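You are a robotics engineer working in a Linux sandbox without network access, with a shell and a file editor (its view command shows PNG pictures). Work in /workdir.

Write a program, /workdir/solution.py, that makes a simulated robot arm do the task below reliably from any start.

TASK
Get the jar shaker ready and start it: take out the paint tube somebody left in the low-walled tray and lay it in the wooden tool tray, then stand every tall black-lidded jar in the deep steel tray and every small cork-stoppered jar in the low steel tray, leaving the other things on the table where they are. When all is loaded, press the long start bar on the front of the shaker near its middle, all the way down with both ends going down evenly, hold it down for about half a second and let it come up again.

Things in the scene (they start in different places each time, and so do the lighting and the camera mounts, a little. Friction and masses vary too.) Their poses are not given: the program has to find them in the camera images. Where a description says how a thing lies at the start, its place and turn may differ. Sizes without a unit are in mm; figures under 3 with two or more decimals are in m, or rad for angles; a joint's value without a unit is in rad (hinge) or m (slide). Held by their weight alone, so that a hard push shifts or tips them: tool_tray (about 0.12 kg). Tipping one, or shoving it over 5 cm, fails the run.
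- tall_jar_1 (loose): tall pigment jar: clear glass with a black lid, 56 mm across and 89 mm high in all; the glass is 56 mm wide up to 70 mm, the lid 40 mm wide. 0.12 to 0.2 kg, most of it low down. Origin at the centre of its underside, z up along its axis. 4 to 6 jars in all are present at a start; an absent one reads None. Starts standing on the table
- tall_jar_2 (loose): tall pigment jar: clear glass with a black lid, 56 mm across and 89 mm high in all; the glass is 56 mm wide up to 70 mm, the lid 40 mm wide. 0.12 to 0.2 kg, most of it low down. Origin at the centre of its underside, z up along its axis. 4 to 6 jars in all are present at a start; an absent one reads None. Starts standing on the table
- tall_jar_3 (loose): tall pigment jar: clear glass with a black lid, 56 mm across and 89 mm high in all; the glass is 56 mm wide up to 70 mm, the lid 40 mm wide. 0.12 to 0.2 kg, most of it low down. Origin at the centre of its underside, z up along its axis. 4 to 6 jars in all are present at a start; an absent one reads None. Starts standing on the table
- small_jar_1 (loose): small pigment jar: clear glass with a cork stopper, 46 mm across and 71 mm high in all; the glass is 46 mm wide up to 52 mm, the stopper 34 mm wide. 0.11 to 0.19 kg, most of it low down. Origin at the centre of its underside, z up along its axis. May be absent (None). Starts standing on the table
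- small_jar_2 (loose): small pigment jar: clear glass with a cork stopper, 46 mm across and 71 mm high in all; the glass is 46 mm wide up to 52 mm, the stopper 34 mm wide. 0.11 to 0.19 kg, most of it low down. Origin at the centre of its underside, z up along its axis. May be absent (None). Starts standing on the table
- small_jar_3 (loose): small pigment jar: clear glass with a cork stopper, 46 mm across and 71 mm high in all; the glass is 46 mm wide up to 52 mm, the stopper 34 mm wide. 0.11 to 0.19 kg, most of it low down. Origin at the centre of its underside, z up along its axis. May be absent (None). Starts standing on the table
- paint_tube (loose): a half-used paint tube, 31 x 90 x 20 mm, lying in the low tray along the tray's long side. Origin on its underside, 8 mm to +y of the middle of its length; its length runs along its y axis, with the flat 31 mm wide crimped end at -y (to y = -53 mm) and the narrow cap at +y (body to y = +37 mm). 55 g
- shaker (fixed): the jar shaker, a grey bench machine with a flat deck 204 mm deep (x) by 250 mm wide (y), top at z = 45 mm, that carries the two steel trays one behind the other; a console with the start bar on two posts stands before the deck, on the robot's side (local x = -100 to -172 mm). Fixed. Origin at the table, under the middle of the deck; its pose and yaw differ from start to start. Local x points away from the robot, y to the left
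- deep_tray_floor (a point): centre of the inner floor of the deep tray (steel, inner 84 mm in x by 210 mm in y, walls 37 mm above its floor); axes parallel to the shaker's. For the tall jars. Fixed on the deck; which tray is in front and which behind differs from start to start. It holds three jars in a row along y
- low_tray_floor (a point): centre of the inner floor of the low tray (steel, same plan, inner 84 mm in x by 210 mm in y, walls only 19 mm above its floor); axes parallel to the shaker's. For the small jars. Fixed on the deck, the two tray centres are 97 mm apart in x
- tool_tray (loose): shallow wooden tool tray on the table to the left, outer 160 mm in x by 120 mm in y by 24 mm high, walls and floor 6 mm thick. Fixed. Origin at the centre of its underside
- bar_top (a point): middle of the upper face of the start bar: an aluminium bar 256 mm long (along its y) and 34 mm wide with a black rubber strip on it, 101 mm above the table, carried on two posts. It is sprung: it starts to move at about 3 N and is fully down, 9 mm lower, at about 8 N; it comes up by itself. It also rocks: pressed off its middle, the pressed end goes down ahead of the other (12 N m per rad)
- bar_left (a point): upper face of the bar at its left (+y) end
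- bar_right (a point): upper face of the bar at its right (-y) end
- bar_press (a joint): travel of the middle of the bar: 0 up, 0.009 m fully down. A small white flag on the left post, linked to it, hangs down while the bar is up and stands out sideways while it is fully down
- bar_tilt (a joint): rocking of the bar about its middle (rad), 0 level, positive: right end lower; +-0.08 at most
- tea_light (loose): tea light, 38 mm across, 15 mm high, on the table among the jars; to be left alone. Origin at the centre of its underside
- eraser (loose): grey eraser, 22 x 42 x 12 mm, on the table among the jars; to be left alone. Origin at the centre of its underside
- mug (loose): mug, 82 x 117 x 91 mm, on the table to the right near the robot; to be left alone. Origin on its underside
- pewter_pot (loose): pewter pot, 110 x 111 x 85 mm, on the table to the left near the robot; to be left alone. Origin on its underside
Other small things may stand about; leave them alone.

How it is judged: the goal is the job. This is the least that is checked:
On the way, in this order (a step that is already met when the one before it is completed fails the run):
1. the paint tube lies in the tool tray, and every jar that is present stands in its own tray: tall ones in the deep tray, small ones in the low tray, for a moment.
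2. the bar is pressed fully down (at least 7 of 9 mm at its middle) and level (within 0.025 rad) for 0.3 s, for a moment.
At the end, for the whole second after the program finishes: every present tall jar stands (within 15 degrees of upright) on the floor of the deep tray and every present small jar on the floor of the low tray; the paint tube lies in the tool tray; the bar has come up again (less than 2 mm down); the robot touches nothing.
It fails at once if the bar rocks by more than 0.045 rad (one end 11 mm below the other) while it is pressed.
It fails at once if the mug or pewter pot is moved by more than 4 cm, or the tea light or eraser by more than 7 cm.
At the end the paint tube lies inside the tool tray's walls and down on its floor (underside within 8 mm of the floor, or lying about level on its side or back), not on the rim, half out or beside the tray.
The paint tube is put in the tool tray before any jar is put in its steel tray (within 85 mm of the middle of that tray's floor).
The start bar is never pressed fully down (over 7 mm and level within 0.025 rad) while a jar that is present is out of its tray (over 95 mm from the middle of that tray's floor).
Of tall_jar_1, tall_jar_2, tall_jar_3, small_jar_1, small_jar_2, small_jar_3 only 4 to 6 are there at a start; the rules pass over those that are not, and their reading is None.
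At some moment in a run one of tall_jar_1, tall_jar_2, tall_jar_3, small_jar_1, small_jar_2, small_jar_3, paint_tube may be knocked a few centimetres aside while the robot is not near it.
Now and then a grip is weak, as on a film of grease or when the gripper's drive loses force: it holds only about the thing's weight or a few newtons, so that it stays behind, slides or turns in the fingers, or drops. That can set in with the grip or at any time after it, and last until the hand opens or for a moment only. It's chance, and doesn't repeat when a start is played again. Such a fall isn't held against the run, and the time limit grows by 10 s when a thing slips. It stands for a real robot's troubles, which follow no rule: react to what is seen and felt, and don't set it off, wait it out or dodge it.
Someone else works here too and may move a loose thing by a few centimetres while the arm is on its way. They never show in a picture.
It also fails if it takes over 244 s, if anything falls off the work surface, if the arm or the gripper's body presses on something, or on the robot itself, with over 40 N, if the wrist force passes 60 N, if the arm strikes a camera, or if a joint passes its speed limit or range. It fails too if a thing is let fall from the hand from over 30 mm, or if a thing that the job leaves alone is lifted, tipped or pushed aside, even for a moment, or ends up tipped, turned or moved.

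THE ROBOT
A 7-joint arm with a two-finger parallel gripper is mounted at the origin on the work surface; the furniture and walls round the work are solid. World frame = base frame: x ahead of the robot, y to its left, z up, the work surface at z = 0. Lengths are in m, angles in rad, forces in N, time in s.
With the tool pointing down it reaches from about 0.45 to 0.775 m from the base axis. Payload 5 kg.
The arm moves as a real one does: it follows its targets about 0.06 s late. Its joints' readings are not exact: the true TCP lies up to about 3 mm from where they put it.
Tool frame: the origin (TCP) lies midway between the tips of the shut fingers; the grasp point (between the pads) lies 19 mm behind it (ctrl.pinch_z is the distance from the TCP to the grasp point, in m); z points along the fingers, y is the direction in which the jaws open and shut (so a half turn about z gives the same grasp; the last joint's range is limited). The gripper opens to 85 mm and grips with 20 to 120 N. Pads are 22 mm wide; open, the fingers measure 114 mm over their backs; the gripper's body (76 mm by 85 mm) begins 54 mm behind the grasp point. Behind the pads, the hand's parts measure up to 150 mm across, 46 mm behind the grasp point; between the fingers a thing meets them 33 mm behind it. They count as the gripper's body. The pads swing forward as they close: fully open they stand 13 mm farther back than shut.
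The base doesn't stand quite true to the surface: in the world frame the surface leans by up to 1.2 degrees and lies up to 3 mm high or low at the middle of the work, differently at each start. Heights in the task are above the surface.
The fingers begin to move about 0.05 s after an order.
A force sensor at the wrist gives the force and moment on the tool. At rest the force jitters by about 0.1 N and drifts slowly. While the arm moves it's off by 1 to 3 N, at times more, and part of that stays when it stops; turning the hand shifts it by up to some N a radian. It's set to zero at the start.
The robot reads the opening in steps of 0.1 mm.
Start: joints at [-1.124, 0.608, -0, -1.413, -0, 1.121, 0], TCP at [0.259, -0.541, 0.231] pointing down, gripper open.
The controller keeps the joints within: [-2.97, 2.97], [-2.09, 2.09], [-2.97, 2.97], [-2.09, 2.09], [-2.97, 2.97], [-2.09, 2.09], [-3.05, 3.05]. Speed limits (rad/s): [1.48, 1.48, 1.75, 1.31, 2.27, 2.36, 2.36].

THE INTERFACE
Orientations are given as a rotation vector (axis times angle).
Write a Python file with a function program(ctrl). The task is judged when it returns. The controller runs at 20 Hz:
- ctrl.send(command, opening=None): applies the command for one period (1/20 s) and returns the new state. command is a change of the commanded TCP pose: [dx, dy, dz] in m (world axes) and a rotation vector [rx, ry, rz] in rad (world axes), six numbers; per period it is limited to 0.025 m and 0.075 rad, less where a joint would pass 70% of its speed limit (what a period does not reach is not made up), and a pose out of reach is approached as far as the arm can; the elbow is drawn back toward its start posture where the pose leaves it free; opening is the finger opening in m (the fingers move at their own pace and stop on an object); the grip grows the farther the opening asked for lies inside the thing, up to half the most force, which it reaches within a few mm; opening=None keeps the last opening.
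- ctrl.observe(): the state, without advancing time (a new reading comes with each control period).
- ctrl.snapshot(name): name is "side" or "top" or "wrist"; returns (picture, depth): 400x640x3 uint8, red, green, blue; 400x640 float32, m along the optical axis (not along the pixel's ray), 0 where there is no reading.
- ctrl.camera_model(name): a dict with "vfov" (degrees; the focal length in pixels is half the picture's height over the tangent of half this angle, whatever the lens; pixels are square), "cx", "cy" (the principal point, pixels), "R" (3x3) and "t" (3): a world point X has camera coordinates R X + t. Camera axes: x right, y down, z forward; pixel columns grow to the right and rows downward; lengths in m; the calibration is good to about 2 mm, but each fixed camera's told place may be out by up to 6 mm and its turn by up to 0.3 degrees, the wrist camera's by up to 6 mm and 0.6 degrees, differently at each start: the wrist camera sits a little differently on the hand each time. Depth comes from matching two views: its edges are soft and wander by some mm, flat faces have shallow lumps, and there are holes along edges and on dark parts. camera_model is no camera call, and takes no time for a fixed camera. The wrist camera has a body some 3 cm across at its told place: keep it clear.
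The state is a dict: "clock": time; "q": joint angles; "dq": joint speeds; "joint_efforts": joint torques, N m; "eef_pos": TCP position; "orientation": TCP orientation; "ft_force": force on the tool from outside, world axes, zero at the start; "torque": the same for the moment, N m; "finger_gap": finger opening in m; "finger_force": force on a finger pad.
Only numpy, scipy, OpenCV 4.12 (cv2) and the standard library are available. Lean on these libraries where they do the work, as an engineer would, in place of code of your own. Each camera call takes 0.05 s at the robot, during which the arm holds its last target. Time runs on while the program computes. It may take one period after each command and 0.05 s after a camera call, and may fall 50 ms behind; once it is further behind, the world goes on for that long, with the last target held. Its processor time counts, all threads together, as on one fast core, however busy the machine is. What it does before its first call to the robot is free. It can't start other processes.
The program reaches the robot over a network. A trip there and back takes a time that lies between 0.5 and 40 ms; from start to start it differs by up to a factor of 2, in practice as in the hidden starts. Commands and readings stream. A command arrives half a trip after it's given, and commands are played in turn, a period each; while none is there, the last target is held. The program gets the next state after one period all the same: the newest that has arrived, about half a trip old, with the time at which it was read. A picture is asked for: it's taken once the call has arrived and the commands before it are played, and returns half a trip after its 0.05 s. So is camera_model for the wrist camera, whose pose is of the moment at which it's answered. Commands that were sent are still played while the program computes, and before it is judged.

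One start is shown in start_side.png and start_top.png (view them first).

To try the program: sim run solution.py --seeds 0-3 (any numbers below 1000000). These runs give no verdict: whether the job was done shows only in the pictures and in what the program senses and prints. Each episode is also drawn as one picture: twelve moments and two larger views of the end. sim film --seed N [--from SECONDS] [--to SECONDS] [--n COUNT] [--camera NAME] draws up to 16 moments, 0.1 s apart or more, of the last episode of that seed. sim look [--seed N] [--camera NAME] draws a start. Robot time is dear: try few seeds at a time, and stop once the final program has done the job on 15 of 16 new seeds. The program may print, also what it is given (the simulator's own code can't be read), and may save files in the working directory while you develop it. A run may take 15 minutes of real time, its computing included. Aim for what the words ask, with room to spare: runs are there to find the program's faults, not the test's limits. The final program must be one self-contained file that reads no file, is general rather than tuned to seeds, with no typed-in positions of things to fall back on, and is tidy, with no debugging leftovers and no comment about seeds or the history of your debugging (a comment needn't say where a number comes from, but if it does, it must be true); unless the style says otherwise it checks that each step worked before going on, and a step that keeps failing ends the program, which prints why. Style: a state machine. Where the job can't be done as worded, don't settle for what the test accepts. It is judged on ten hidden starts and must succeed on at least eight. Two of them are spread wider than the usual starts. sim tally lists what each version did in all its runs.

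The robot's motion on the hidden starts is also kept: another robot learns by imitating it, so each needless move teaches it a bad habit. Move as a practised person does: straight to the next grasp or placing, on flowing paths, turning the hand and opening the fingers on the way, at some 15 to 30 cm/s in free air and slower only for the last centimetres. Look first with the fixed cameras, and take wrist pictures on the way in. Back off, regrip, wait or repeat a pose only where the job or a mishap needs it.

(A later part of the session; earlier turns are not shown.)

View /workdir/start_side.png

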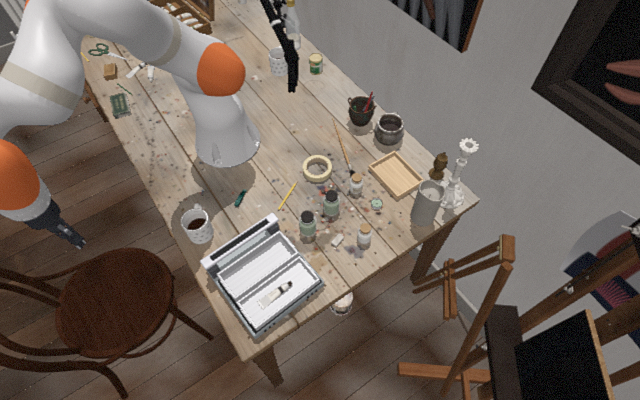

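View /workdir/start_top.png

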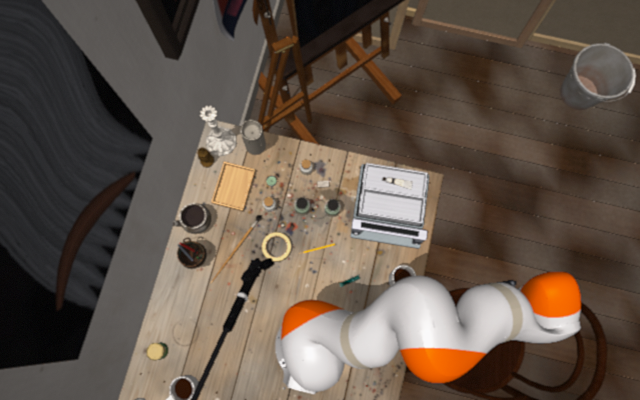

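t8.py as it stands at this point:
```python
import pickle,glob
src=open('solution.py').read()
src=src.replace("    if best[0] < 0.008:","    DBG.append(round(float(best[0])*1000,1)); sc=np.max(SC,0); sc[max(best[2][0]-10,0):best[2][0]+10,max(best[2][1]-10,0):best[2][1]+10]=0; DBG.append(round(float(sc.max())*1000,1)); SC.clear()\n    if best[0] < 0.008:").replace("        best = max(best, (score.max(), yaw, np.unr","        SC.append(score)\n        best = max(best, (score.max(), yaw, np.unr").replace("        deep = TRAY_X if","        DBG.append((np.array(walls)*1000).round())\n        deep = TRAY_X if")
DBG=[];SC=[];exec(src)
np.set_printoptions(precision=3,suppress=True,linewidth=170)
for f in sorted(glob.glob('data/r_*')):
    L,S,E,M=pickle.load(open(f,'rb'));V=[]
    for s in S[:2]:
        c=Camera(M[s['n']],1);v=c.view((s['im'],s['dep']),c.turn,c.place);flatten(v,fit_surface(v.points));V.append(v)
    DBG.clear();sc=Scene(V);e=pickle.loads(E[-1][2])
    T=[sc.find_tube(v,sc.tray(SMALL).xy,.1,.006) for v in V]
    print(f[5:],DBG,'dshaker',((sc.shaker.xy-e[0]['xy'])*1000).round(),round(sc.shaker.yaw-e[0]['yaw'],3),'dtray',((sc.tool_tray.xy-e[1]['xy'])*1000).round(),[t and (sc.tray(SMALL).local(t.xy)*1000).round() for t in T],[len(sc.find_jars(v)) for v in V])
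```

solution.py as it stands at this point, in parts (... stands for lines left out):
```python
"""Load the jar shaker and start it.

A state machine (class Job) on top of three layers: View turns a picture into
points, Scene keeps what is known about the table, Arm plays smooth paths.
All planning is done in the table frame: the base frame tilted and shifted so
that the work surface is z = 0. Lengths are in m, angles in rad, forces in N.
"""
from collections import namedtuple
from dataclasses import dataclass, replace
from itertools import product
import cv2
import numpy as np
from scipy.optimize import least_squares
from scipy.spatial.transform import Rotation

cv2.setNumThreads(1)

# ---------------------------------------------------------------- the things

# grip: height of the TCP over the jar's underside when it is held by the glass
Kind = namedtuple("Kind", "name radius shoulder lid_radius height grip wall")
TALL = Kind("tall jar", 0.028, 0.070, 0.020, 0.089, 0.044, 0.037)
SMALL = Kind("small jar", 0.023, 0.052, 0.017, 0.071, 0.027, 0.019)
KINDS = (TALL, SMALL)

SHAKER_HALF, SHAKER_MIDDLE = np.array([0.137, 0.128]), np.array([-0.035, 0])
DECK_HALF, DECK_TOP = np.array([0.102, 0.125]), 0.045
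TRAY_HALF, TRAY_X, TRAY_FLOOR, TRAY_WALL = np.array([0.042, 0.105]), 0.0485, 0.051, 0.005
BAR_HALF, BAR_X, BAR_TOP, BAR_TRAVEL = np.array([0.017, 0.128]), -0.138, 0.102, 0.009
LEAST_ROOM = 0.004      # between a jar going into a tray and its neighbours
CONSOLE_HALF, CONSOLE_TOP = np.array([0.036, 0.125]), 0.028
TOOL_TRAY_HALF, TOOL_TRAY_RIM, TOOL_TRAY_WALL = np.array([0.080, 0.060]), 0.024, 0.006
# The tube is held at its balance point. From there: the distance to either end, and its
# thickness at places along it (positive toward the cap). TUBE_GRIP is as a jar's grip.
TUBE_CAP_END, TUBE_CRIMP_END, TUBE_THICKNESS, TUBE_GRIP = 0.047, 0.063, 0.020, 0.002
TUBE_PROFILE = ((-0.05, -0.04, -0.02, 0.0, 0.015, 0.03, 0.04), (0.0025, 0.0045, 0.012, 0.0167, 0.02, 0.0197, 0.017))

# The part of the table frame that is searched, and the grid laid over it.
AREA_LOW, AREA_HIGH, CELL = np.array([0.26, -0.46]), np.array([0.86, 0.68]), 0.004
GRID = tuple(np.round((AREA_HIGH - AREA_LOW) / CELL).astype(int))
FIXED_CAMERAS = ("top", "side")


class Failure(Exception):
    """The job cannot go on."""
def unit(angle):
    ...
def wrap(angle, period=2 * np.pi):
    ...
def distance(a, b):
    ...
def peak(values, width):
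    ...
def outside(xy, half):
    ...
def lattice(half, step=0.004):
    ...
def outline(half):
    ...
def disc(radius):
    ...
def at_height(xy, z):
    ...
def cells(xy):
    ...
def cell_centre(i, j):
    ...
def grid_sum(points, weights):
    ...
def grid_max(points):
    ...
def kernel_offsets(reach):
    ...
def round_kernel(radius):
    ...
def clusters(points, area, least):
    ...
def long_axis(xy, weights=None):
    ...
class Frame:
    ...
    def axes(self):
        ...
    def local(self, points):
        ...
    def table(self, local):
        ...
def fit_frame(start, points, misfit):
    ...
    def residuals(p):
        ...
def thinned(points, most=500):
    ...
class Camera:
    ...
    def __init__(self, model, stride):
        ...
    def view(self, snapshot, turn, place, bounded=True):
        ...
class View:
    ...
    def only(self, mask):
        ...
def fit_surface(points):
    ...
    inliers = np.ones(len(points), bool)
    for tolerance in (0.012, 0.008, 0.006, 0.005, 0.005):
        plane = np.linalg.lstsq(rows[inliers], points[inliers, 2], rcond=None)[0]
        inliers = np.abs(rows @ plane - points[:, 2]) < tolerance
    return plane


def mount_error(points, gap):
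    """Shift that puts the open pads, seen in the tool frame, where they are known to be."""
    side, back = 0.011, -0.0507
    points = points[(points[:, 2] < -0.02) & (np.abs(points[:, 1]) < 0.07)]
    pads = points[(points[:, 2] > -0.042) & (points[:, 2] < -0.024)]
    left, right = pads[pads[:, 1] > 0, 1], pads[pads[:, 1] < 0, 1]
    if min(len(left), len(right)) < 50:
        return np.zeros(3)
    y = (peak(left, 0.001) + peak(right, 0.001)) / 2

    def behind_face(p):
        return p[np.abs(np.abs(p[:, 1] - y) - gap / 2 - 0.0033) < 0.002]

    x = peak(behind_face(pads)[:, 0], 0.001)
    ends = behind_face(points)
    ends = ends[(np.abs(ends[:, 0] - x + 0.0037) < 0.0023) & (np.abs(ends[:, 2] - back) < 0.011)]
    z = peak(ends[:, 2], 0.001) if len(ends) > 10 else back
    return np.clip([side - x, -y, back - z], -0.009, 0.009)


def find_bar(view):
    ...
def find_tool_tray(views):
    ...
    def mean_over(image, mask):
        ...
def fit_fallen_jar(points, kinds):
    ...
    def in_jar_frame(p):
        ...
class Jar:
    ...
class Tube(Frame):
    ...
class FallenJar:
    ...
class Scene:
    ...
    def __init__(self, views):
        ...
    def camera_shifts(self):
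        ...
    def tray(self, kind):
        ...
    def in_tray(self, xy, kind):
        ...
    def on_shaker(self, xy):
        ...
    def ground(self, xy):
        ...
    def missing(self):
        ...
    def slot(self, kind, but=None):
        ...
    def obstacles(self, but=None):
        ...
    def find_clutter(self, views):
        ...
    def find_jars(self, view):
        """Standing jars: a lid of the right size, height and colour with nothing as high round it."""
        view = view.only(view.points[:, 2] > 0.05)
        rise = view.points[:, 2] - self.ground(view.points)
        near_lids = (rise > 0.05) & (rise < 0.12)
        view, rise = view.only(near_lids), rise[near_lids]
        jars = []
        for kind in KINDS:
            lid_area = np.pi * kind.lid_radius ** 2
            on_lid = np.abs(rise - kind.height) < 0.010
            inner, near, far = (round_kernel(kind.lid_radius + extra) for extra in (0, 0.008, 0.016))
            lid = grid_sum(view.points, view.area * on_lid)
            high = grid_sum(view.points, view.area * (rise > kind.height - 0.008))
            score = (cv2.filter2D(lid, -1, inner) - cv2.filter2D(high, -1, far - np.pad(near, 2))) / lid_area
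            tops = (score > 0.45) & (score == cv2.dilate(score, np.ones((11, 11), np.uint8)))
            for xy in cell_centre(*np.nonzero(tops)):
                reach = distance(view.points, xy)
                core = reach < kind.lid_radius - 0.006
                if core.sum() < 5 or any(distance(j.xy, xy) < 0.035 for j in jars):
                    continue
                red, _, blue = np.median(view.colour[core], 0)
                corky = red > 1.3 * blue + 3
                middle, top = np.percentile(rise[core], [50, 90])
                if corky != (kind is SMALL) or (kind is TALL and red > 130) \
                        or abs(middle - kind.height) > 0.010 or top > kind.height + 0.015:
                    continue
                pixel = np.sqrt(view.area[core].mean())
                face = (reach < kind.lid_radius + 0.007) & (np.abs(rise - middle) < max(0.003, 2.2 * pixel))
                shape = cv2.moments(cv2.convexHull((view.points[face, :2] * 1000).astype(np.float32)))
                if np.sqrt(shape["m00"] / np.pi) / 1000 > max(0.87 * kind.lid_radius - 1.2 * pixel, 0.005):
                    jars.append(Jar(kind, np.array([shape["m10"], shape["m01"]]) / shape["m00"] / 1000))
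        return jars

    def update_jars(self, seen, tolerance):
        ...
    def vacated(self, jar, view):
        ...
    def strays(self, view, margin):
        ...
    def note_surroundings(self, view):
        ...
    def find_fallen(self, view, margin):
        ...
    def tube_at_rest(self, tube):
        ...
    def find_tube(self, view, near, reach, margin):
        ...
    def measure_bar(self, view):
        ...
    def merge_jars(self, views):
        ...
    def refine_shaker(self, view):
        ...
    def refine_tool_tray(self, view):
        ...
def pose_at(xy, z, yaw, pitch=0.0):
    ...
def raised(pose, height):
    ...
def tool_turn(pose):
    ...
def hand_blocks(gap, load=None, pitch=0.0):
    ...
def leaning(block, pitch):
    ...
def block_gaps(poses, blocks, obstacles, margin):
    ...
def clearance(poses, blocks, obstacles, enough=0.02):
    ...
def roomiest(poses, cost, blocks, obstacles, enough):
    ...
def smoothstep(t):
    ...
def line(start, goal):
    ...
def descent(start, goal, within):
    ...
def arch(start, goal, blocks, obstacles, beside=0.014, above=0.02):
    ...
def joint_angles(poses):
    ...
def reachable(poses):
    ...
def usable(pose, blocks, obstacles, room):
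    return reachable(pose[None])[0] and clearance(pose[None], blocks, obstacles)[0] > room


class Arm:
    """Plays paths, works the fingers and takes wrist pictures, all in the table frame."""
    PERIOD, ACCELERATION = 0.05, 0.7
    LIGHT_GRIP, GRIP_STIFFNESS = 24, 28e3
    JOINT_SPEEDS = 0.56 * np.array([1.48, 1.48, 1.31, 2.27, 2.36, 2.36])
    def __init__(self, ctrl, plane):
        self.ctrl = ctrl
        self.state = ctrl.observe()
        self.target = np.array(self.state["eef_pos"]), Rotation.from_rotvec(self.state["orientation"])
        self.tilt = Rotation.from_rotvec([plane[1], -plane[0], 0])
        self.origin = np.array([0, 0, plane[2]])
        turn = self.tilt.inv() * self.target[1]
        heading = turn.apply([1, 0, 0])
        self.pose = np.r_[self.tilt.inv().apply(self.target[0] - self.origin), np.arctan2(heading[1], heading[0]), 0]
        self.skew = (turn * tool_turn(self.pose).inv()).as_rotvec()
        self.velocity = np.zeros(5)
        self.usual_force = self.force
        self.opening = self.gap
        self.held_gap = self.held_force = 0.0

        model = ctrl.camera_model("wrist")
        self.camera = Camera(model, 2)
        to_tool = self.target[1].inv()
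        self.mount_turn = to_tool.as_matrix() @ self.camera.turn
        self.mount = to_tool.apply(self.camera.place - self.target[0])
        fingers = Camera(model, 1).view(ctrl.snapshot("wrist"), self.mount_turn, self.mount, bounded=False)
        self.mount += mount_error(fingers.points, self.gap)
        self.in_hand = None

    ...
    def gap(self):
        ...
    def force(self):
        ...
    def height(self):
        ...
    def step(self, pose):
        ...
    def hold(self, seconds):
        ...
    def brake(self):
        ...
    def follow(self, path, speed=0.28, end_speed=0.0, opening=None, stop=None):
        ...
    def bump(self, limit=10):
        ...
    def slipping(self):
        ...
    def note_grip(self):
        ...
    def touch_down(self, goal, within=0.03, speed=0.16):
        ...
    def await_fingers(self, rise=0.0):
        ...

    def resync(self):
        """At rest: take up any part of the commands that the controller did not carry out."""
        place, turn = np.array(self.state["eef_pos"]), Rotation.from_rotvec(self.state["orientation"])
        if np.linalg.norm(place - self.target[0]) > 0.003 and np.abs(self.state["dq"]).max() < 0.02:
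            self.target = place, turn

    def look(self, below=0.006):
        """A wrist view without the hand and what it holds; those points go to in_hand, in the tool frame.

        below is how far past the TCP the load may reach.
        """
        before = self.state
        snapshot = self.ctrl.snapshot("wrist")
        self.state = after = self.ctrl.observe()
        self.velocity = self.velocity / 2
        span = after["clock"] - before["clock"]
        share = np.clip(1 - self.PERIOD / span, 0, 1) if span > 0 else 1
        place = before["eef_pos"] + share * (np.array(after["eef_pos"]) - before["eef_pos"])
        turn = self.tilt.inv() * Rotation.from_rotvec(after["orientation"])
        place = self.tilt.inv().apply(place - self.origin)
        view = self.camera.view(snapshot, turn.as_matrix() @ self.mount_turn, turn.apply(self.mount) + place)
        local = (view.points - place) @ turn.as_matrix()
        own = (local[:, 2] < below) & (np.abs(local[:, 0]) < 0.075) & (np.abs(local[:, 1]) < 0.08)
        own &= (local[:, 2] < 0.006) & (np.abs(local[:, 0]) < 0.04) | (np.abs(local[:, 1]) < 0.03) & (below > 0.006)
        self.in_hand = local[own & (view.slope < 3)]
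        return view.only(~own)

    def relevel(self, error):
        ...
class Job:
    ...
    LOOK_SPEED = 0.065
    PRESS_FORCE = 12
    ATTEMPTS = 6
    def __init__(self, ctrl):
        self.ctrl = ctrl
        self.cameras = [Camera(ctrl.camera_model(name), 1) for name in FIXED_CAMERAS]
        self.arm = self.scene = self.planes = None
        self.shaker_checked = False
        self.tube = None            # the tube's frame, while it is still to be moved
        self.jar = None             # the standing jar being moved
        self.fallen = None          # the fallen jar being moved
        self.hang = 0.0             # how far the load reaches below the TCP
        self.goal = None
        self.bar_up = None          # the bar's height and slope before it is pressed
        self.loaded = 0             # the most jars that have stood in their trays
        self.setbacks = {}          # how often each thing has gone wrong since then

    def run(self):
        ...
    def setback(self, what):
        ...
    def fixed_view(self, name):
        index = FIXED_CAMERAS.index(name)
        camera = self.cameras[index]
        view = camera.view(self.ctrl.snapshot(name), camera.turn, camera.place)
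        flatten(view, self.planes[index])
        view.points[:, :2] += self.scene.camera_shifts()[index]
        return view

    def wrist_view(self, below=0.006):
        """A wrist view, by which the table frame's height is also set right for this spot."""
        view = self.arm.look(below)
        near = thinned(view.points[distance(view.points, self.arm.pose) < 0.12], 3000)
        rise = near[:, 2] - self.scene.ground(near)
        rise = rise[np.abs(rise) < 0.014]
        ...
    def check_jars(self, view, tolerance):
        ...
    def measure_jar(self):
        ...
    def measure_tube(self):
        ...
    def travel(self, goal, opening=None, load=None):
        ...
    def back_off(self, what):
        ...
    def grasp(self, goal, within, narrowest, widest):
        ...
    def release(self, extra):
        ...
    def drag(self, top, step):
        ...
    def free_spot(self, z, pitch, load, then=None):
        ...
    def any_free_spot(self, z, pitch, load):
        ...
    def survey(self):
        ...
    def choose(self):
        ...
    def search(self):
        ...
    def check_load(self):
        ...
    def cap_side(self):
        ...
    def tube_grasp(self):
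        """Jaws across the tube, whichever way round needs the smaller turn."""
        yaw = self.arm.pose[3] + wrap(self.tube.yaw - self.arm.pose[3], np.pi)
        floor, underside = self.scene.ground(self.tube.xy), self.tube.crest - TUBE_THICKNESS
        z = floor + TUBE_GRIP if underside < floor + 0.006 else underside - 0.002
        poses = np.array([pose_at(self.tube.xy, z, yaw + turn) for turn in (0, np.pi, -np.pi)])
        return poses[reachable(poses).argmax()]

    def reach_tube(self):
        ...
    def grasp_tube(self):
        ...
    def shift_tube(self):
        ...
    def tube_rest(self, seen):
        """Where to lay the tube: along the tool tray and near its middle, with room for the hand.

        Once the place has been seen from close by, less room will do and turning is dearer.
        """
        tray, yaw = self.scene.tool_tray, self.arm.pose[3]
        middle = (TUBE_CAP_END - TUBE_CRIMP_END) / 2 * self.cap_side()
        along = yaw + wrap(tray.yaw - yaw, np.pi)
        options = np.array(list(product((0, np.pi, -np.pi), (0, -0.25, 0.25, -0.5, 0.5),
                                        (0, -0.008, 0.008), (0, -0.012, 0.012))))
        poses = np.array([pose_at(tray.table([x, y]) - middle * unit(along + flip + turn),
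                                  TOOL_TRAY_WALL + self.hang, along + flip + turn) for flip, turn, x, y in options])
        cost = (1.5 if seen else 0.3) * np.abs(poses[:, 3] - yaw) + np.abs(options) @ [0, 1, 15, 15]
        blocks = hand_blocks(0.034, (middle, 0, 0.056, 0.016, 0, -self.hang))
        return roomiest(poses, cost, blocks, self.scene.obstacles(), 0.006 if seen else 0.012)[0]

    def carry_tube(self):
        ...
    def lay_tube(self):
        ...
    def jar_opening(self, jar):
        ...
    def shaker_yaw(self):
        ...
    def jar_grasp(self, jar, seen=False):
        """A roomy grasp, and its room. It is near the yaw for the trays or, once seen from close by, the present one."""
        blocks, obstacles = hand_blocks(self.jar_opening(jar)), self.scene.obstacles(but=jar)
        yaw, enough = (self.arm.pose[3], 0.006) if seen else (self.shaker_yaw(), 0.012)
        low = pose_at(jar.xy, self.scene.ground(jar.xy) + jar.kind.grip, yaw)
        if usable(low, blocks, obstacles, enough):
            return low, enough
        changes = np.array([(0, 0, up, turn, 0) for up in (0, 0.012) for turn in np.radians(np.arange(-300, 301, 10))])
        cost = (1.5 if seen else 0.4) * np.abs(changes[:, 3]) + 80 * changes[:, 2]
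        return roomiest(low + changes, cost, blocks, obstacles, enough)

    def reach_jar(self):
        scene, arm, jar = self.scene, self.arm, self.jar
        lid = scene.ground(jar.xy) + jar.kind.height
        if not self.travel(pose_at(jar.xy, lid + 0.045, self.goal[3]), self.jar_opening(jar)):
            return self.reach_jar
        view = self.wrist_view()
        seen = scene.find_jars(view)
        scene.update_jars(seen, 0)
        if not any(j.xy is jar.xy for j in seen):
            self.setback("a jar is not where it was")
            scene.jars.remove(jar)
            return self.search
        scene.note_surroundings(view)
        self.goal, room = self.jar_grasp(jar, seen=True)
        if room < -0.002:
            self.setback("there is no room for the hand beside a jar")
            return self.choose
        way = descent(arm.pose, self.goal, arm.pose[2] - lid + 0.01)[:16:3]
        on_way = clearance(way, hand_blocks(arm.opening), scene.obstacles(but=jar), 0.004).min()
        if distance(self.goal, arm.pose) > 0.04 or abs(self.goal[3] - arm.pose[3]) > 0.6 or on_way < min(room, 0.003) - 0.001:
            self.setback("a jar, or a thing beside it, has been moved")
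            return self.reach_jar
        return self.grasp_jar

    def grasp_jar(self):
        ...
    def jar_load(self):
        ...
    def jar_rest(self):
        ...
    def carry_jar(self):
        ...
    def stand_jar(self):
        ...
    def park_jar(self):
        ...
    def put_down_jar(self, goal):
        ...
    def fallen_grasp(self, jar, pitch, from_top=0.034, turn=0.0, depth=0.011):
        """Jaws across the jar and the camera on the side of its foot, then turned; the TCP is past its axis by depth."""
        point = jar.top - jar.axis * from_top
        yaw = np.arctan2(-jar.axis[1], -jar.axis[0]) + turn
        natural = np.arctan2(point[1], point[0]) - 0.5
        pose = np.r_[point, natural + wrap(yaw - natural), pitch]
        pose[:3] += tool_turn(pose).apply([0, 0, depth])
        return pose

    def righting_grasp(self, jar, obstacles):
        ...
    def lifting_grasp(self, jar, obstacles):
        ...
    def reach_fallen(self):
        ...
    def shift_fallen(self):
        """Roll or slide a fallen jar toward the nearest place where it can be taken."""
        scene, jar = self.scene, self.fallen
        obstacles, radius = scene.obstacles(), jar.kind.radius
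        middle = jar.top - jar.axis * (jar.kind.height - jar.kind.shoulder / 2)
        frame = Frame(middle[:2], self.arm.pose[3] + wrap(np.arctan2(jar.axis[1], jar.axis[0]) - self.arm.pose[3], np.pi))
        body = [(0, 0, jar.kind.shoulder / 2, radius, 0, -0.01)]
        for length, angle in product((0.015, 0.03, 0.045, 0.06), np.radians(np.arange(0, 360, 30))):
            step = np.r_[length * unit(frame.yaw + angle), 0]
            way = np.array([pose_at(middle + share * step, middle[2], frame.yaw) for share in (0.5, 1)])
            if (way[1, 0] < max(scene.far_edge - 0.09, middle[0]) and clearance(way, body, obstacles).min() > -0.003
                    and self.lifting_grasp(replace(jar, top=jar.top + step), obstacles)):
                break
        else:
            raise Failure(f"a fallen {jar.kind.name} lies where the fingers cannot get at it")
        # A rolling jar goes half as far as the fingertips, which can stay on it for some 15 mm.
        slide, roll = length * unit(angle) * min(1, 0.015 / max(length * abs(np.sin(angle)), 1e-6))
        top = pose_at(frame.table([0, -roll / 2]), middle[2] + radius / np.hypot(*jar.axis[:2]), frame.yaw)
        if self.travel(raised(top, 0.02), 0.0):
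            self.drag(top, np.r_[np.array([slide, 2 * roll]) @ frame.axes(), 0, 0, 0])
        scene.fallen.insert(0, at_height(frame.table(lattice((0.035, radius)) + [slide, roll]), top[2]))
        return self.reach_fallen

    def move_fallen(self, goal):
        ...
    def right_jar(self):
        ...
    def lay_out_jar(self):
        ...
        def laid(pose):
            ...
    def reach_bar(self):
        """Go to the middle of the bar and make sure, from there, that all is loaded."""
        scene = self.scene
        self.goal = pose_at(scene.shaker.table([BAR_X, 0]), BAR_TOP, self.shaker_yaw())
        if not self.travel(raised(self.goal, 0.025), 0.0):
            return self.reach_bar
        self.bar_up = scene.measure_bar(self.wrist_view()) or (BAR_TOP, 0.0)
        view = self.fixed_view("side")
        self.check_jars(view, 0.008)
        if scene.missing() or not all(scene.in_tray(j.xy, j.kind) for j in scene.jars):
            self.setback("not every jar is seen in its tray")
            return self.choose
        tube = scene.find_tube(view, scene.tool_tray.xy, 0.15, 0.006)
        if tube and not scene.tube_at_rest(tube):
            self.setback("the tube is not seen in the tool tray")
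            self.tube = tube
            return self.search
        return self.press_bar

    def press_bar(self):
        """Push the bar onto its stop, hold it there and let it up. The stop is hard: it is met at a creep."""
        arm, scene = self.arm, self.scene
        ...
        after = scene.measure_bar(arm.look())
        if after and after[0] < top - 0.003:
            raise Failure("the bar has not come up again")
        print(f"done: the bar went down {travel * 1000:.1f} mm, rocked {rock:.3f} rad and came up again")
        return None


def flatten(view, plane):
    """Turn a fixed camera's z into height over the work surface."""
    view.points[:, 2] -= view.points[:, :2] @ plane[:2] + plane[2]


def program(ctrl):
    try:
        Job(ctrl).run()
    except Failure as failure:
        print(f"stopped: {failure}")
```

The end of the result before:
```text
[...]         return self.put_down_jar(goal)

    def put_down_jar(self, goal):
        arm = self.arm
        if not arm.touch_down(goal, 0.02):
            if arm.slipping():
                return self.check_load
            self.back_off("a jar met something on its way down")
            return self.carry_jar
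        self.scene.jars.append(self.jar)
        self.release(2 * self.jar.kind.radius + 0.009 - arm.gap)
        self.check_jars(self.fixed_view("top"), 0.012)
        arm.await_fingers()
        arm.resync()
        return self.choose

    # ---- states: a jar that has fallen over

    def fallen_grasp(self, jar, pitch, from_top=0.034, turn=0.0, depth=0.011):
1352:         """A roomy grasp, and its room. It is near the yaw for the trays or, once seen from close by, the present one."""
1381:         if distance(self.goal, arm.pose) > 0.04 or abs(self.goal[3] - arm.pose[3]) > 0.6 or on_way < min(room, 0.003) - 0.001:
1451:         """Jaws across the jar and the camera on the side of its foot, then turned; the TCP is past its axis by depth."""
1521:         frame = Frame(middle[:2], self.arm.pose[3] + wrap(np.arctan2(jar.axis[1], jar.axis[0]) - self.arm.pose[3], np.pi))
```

```bash
cd /workdir; python3 - <<'E'
exec(open('ed.py').read())
between("                corky = red > 1.3","                pixel = np.sqrt","""                middle, top = np.percentile(rise[core], [50, 90])
                right_colour = red > 1.22 * blue + 2 if kind is SMALL else red < min(1.42 * blue + 4, 150)
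                if not right_colour or abs(middle - kind.height) > 0.010 or top > kind.height + 0.015:
                    continue
""")
between("        own = (local[:, 2] < below)","        self.in_hand = local","""        ahead, aside, past = np.abs(local[:, 0]), np.abs(local[:, 1]), local[:, 2]
        own = (ahead < 0.04) & (aside < 0.08) & (past < 0.006)
        if below:
            own |= (ahead < 0.075) & (aside < 0.03) & (past < below)
""")
s=s.replace("below=0.006","below=0.0")
rep("below is how far past the TCP the load may reach.","below is how far past the TCP the load, if there is one, may reach.")
rep("(0, -0.008, 0.008), (0, -0.012, 0.012))))","(0, -0.008, 0.008), (0, -0.01, 0.01, -0.019, 0.019))))")
rep('''"""A roomy grasp, and its room. It is near the yaw for the trays or, once seen from close by, the present one."""''','''"""A roomy grasp and its room: near the yaw for the trays or, once seen from close by, the present yaw."""''')
rep("""        if distance(self.goal, arm.pose) > 0.04 or abs(self.goal[3] - arm.pose[3]) > 0.6 or on_way < min(room, 0.003) - 0.001:
""","""        far_off = distance(self.goal, arm.pose) > 0.04 or abs(self.goal[3] - arm.pose[3]) > 0.6
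        if far_off or on_way < min(room, 0.003) - 0.001:
""")
rep('''"""Jaws across the jar and the camera on the side of its foot, then turned; the TCP is past its axis by depth."""''','''"""Jaws across the jar, the camera toward its foot (unless turned), the TCP past its axis by depth."""''')
rep("""        frame = Frame(middle[:2], self.arm.pose[3] + wrap(np.arctan2(jar.axis[1], jar.axis[0]) - self.arm.pose[3], np.pi))
""","""        yaw = self.arm.pose[3]
        frame = Frame(middle[:2], yaw + wrap(np.arctan2(jar.axis[1], jar.axis[0]) - yaw, np.pi))
""")
rep("""        if tube and not scene.tube_at_rest(tube):
            self.setback("the tube is not seen in the tool tray")
            self.tube = tube
            return self.search
""","""        if tube and not scene.tube_at_rest(tube):
            views = [view, self.fixed_view("top")]
            scene.tool_tray = find_tool_tray(views)
            tubes = filter(None, (scene.find_tube(v, tube.xy, 0.05, 0.006) for v in views))
            if not any(map(scene.tube_at_rest, tubes)):
                self.setback("the tube is not seen in the tool tray")
                self.tube = tube
                return self.choose
""")
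i=s.index("def flatten(view, plane):");j=s.index("def program");fl=s[i:j];s=s[:i]+s[j:]
rep("def mount_error(",fl+"def mount_error(")
rep("LEAST_ROOM = 0.004      # between a jar going into a tray and its neighbours\n","")
rep("\n# The part of the table frame","LEAST_ROOM = 0.004      # between a jar going into a tray and its neighbours\n\n# The part of the table frame")
rep("SHAKER_HALF, SHAKER_MIDDLE =","# Half sizes and places in the shaker's or the tool tray's own frame; heights over the table.\nSHAKER_HALF, SHAKER_MIDDLE =")
rep("# grip: height of the TCP over the jar's underside when it is held by the glass","# grip: height of the TCP over the jar's underside when it is held by the glass; wall: its tray's depth")
rep("    LIGHT_GRIP, GRIP_STIFFNESS = 24, 28e3\n","    LIGHT_GRIP, GRIP_STIFFNESS = 24, 28e3       # pad force, and its growth with the opening asked for\n")
rep("        self.skew = (turn","        # The hand starts square to the base, not to the table; the difference fades out on the first move.\n        self.skew = (turn")
rep("""        self.shaker_checked = False
""","""        self.shaker_checked = False     # by the wrist camera
""".replace("False     # by the wrist camera","False"))
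rep("View turns a picture into","Camera turns a picture into")
done()
E
awk 'length>120' solution.py | wc -l; python3 -m pyflakes solution.py 2>&1 | head; python3 t8.py | awk '{print $1,$5,$6,$(NF-1),$NF}' | tr '\n' ';'; sim run solution.py --seeds 100-103
```

```text
0
r_22468057.pkl 8.1] dshaker [4, 4];r_22472736.pkl 8.1] dshaker [4, 4];r_22481635.pkl 8.1] dshaker [4, 4];r_22483840.pkl 7.9] dshaker [6, 6];r_22490269.pkl 6.2] dshaker [4, 4];r_22493930.pkl 6.6] dshaker [4, 4];r_22494335.pkl 7.8] dshaker [4, 4];r_22495654.pkl 6.9] dshaker [6, 7];r_22505370.pkl 6.2] dshaker [4, 4];r_22535294.pkl 6.2] dshaker [4, 4];r_22536532.pkl 5.9] dshaker [6, 6];r_22537634.pkl 6.4] dshaker [5, 6];r_22539448.pkl 8.3] dshaker [5, 5];r_22555857.pkl 8.3] dshaker [5, 5];r_22556286.pkl 7.4] dshaker [5, 6];r_22556440.pkl 6.6] dshaker [4, 4];r_22557732.pkl 5.9] dshaker [6, 6];r_22565528.pkl 7.8] dshaker [4, 4];r_22590863.pkl 6.4] dshaker [5, 6];r_22592220.pkl 7.8] dshaker [4, 4];r_22604618.pkl 6.4] dshaker [5, 6];r_22608710.pkl 7.8] dshaker [4, 4];r_22624442.pkl 7.8] dshaker [4, 4];r_22634929.pkl 6.2] dshaker [4, 4];r_22636729.pkl 7.4] dshaker [5, 6];seed 100: ran (39.53 s, 0.32 s of it while the program computed)
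  peaks (forces smoothed over 0.04 s; joint_speed as a share of its limit): {'wrist_N': 20.48, 'joint_speed': 0.56}; upsets: ['paint_tube knocked at 9.2 s']
  printed:
    found 1 tall and 3 small jars
    done: the bar went down 9.4 mm, rocked -0.001 rad and came up again
seed 101: ran (42.12 s, 0.33 s of it while the program computed)
  peaks (forces smoothed over 0.04 s; joint_speed as a share of its limit): {'wrist_N': 20.57, 'joint_speed': 0.54}; upsets: ['tall_jar_2 knocked at 26.4 s']
  printed:
    found 2 tall and 2 small jars
    done: the bar went down 9.5 mm, rocked -0.001 rad and came up again
seed 102: ran (51.75 s, 0.33 s of it while the program computed)
  peaks (forces smoothed over 0.04 s; joint_speed as a share of its limit): {'wrist_N': 23.83, 'joint_speed': 0.5}; upsets: ['tall_jar_1 was moved 26 mm at 4.9 s', 'small_jar_1 knocked at 15.1 s']
  printed:
    found 3 tall and 3 small jars
    done: the bar went down 9.4 mm, rocked -0.001 rad and came up again
seed 103: ran (37.47 s, 0.33 s of it while the program computed)
  peaks (forces smoothed over 0.04 s; joint_speed as a share of its limit): {'wrist_N': 20.4, 'joint_speed': 0.55}; upsets: ['tall_jar_1 was moved 18 mm at 4.5 s', 'small_jar_3 knocked at 20.3 s']
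  printed:
    found 2 tall and 2 small jars
    done: the bar went down 9.4 mm, rocked -0.001 rad and came up again
seed 100 drawn, picture: /workdir/pics/film_42_100.png
seed 101 drawn, picture: /workdir/pics/film_42_101.png
seed 102 drawn, picture: /workdir/pics/film_42_102.png
seed 103 drawn, picture: /workdir/pics/film_42_103.png
4 run
```

```bash
cd /workdir; grep -n "right_colour" -B70 -A40 solution.py | sed -n 1,170p; cat t8.py; cat ed.py
```

```bash
cd /workdir; sim tally | tail -40; ls pics | tail -20
```

```text
403-        edges = np.sort([-end, end] + [self.tray(kind).local(j.xy)[1] for j in inside])
404-        gaps = np.diff(edges)
405-        shares = np.ones(len(gaps))
406-        for _ in range(max(self.count[kind] - sum(j.kind is kind for j in inside), 1)):
407-            shares[np.argmax(gaps / (shares + 1))] += 1
408-        room = (gaps / shares)[shares > 1].min() - 2 * kind.radius
409-        if room > LEAST_ROOM:
410-            first = np.argmax(shares > 1)
411-            return edges[first] + gaps[first] / shares[first], room
412-        widest = gaps.argmax()
413-        pitch = min(gaps[widest] / 2, 2 * kind.radius + 2 * LEAST_ROOM)
414-        if pitch < 2 * kind.radius + LEAST_ROOM:
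415-            return None, room
416-        return (end - pitch if 0 < widest == len(gaps) - 1 else edges[widest] + pitch), room
417-
418-    def obstacles(self, but=None):
419-        """Points on top of everything that stands up, save for one jar."""
420-        parts = [self.clutter, self.nearby, *map(thinned, self.fallen),
421-                 at_height(self.shaker.table(lattice(BAR_HALF, 0.006) + [BAR_X, 0]), BAR_TOP),
422-                 at_height(self.shaker.table(outline(DECK_HALF)), DECK_TOP),
423-                 at_height(self.shaker.table(outline(CONSOLE_HALF) + [BAR_X, 0]), CONSOLE_TOP)]
424-        for grown in (0, 1):
425-            parts.append(at_height(self.tool_tray.table(outline(TOOL_TRAY_HALF - grown * TOOL_TRAY_WALL)),
426-                                   TOOL_TRAY_RIM))
427-            parts += [at_height(self.tray(k).table(outline(TRAY_HALF + grown * TRAY_WALL)), TRAY_FLOOR + k.wall)
428-                      for k in KINDS]
429-        for jar in self.jars:
430-            if jar is not but:
431-                base, kind = self.ground(jar.xy), jar.kind
432-                parts.append(at_height(jar.xy + disc(kind.radius), base + kind.shoulder))
433-                parts.append(at_height(jar.xy + disc(kind.lid_radius), base + kind.height))
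434-        return np.vstack(parts)
435-
436-    def find_clutter(self, views):
437-        """Top points of the things that are no part of the job."""
438-        tops = []
439-        for view in views:
440-            points = view.points[(view.slope < 4) & (view.points[:, 2] > 0.011)]
441-            other = ~self.on_shaker(points)
442-            other &= (outside(self.tool_tray.local(points), TOOL_TRAY_HALF) > 0.012) | (points[:, 2] > 0.04)
443-            for jar in self.jars:
444-                other &= distance(points, jar.xy) > jar.kind.radius + 0.014
445-            tops.append(grid_max(points[other]))
446-        height = np.max(tops, 0)
447-        solid = cv2.boxFilter((height > 0).astype(np.float32), -1, (5, 5), normalize=False) >= 7
448-        i, j = np.nonzero(solid & (height > 0))
449-        return at_height(cell_centre(i, j), height[i, j])
450-
451-    def find_jars(self, view):
452-        """Standing jars: a lid of the right size, height and colour with nothing as high round it."""
453-        view = view.only(view.points[:, 2] > 0.05)
454-        rise = view.points[:, 2] - self.ground(view.points)
455-        near_lids = (rise > 0.05) & (rise < 0.12)
456-        view, rise = view.only(near_lids), rise[near_lids]
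457-        jars = []
458-        for kind in KINDS:
459-            lid_area = np.pi * kind.lid_radius ** 2
460-            on_lid = np.abs(rise - kind.height) < 0.010
461-            inner, near, far = (round_kernel(kind.lid_radius + extra) for extra in (0, 0.008, 0.016))
462-            lid = grid_sum(view.points, view.area * on_lid)
463-            high = grid_sum(view.points, view.area * (rise > kind.height - 0.008))
464-            score = (cv2.filter2D(lid, -1, inner) - cv2.filter2D(high, -1, far - np.pad(near, 2))) / lid_area
465-            tops = (score > 0.45) & (score == cv2.dilate(score, np.ones((11, 11), np.uint8)))
466-            for xy in cell_centre(*np.nonzero(tops)):
467-                reach = distance(view.points, xy)
468-                core = reach < kind.lid_radius - 0.006
469-                if core.sum() < 5 or any(distance(j.xy, xy) < 0.035 for j in jars):
470-                    continue
471-                red, _, blue = np.median(view.colour[core], 0)
472-                middle, top = np.percentile(rise[core], [50, 90])
473:                right_colour = red > 1.22 * blue + 2 if kind is SMALL else red < min(1.42 * blue + 4, 150)
474:                if not right_colour or abs(middle - kind.height) > 0.010 or top > kind.height + 0.015:
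475-                    continue
476-                pixel = np.sqrt(view.area[core].mean())
477-                face = (reach < kind.lid_radius + 0.007) & (np.abs(rise - middle) < max(0.003, 2.2 * pixel))
478-                shape = cv2.moments(cv2.convexHull((view.points[face, :2] * 1000).astype(np.float32)))
479-                if np.sqrt(shape["m00"] / np.pi) / 1000 > max(0.87 * kind.lid_radius - 1.2 * pixel, 0.005):
480-                    jars.append(Jar(kind, np.array([shape["m10"], shape["m01"]]) / shape["m00"] / 1000))
481-        return jars
482-
483-    def update_jars(self, seen, tolerance):
484-        """Move known jars to where they are now seen, and add the ones not known."""
485-        pairs = sorted(((distance(a.xy, b.xy), i, k) for i, a in enumerate(self.jars)
486-                        for k, b in enumerate(seen) if a.kind is b.kind))
487-        known, new = list(self.jars), list(seen)
488-        for apart, i, k in pairs:
489-            if known[i] and new[k] and apart < 0.09:
490-                if apart > tolerance:
491-                    known[i].xy = new[k].xy
492-                known[i] = new[k] = None
493-        for jar in filter(None, new):
494-            if jar.kind in self.missing():
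495-                self.jars.append(jar)
496-
497-    def vacated(self, jar, view):
498-        """Whether the view shows the place of the jar's lid to be empty."""
499-        heights = view.points[distance(view.points, jar.xy) < 0.012, 2]
500-        return len(heights) > 10 and heights.max() < self.ground(jar.xy) + jar.kind.height - 0.012
501-
502-    def strays(self, view, margin):
503-        """Groups of points that no known thing accounts for."""
504-        view = view.only((view.points[:, 2] > margin + 0.002) & (view.slope < 3))
505-        points, z = view.points, view.points[:, 2]
506-        stray = (z - self.ground(points) > margin + 0.002) & (z < 0.16)
507-        local = self.shaker.local(points)
508-        stray &= outside(local - [BAR_X, 0], BAR_HALF) > 0.012
509-        stray &= np.abs(outside(local - [BAR_X, 0], CONSOLE_HALF - 0.015)) > 0.02 + margin
510-        stray |= (outside(local, DECK_HALF - 0.006) < 0) & (z > TRAY_FLOOR + margin + 0.002) & (z < 0.16)
511-        rims = [(self.tray(k), TRAY_HALF + TRAY_WALL / 2, TRAY_FLOOR + k.wall) for k in KINDS]
512-        for frame, half, top in rims + [(self.tool_tray, TOOL_TRAY_HALF - TOOL_TRAY_WALL / 2, TOOL_TRAY_RIM)]:
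513-            stray &= (np.abs(outside(frame.local(points), half)) > 0.003 + margin) | (z > top + 0.007)
514-        for jar in self.jars:
import pickle,glob
src=open('solution.py').read()
src=src.replace("    if best[0] < 0.008:","    DBG.append(round(float(best[0])*1000,1)); sc=np.max(SC,0); sc[max(best[2][0]-10,0):best[2][0]+10,max(best[2][1]-10,0):best[2][1]+10]=0; DBG.append(round(float(sc.max())*1000,1)); SC.clear()\n    if best[0] < 0.008:").replace("        best = max(best, (score.max(), yaw, np.unr","        SC.append(score)\n        best = max(best, (score.max(), yaw, np.unr").replace("        deep = TRAY_X if","        DBG.append((np.array(walls)*1000).round())\n        deep = TRAY_X if")
DBG=[];SC=[];exec(src)
np.set_printoptions(precision=3,suppress=True,linewidth=170)
for f in sorted(glob.glob('data/r_*')):
    L,S,E,M=pickle.load(open(f,'rb'));V=[]
    for s in S[:2]:
        c=Camera(M[s['n']],1);v=c.view((s['im'],s['dep']),c.turn,c.place);flatten(v,fit_surface(v.points));V.append(v)
    DBG.clear();sc=Scene(V);e=pickle.loads(E[-1][2])
    T=[sc.find_tube(v,sc.tray(SMALL).xy,.1,.006) for v in V]
    print(f[5:],DBG,'dshaker',((sc.shaker.xy-e[0]['xy'])*1000).round(),round(sc.shaker.yaw-e[0]['yaw'],3),'dtray',((sc.tool_tray.xy-e[1]['xy'])*1000).round(),[t and (sc.tray(SMALL).local(t.xy)*1000).round() for t in T],[len(sc.find_jars(v)) for v in V])
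s=open('solution.py').read()
def rep(a,b):
    global s
    assert s.count(a)==1,(s.count(a),a)
    s=s.replace(a,b)
def between(a,b,new):
    global s
    i=s.index(a);j=s.index(b,i);s=s[:i]+new+s[j:]
def done():
    open('solution.py','w').write(s); open('dev.py','w').write(s+open('wrap.py').read())
```

```text
versions 1-3: 13 runs
version 4, dev.py: 1 runs, on seeds 0; peak wrist force 26 N, highest fall 0 mm, largest shift of a thing to be left alone 0 mm
version 5, dev.py: 2 runs, on seeds 0-1; peak wrist force 58 N, highest fall 0 mm, largest shift of a thing to be left alone 0 mm
version 6, dev.py: 4 runs, on seeds 2-5; peak wrist force 63 N, highest fall 0 mm, largest shift of a thing to be left alone 0 mm
version 7, x.py: 1 runs, on seeds 4; peak wrist force 43 N, highest fall 0 mm, largest shift of a thing to be left alone 0 mm
version 8, dev.py: 4 runs, on seeds 4,6-8; peak wrist force 25 N, highest fall 0 mm, largest shift of a thing to be left alone 0 mm
version 9, dev.py: 4 runs, on seeds 6-7,9-10; peak wrist force 23 N, highest fall 0 mm, largest shift of a thing to be left alone 0 mm
version 10, x.py: 2 runs, on seeds 2-3; peak wrist force 22 N, highest fall 88 mm, largest shift of a thing to be left alone 0 mm
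version 11, x.py: 2 runs, on seeds 2,8; peak wrist force 13 N, highest fall 75 mm, largest shift of a thing to be left alone 0 mm
version 12, x.py: 2 runs, on seeds 2,8; peak wrist force 61 N, highest fall 72 mm, largest shift of a thing to be left alone 0 mm
version 13, x.py: 1 runs, on seeds 2; peak wrist force 18 N, highest fall 65 mm, largest shift of a thing to be left alone 0 mm
version 14, x.py: 2 runs, on seeds 4,10; peak wrist force 20 N, highest fall 659 mm, largest shift of a thing to be left alone 0 mm
version 15, solution.py as it stands: 4 runs, on seeds 100-103; peak wrist force 24 N, highest fall 0 mm, largest shift of a thing to be left alone 0 mm
film_42_101.png
film_42_102.png
film_42_103.png
o.png
o2.png
part_0_3.png
v0.png
v1.png
v2.png
v3.png
v4.png
v5.png
v6.png
v7.png
v8.png
v9.png
w.png
w0.png
w1.png
w2.png
```

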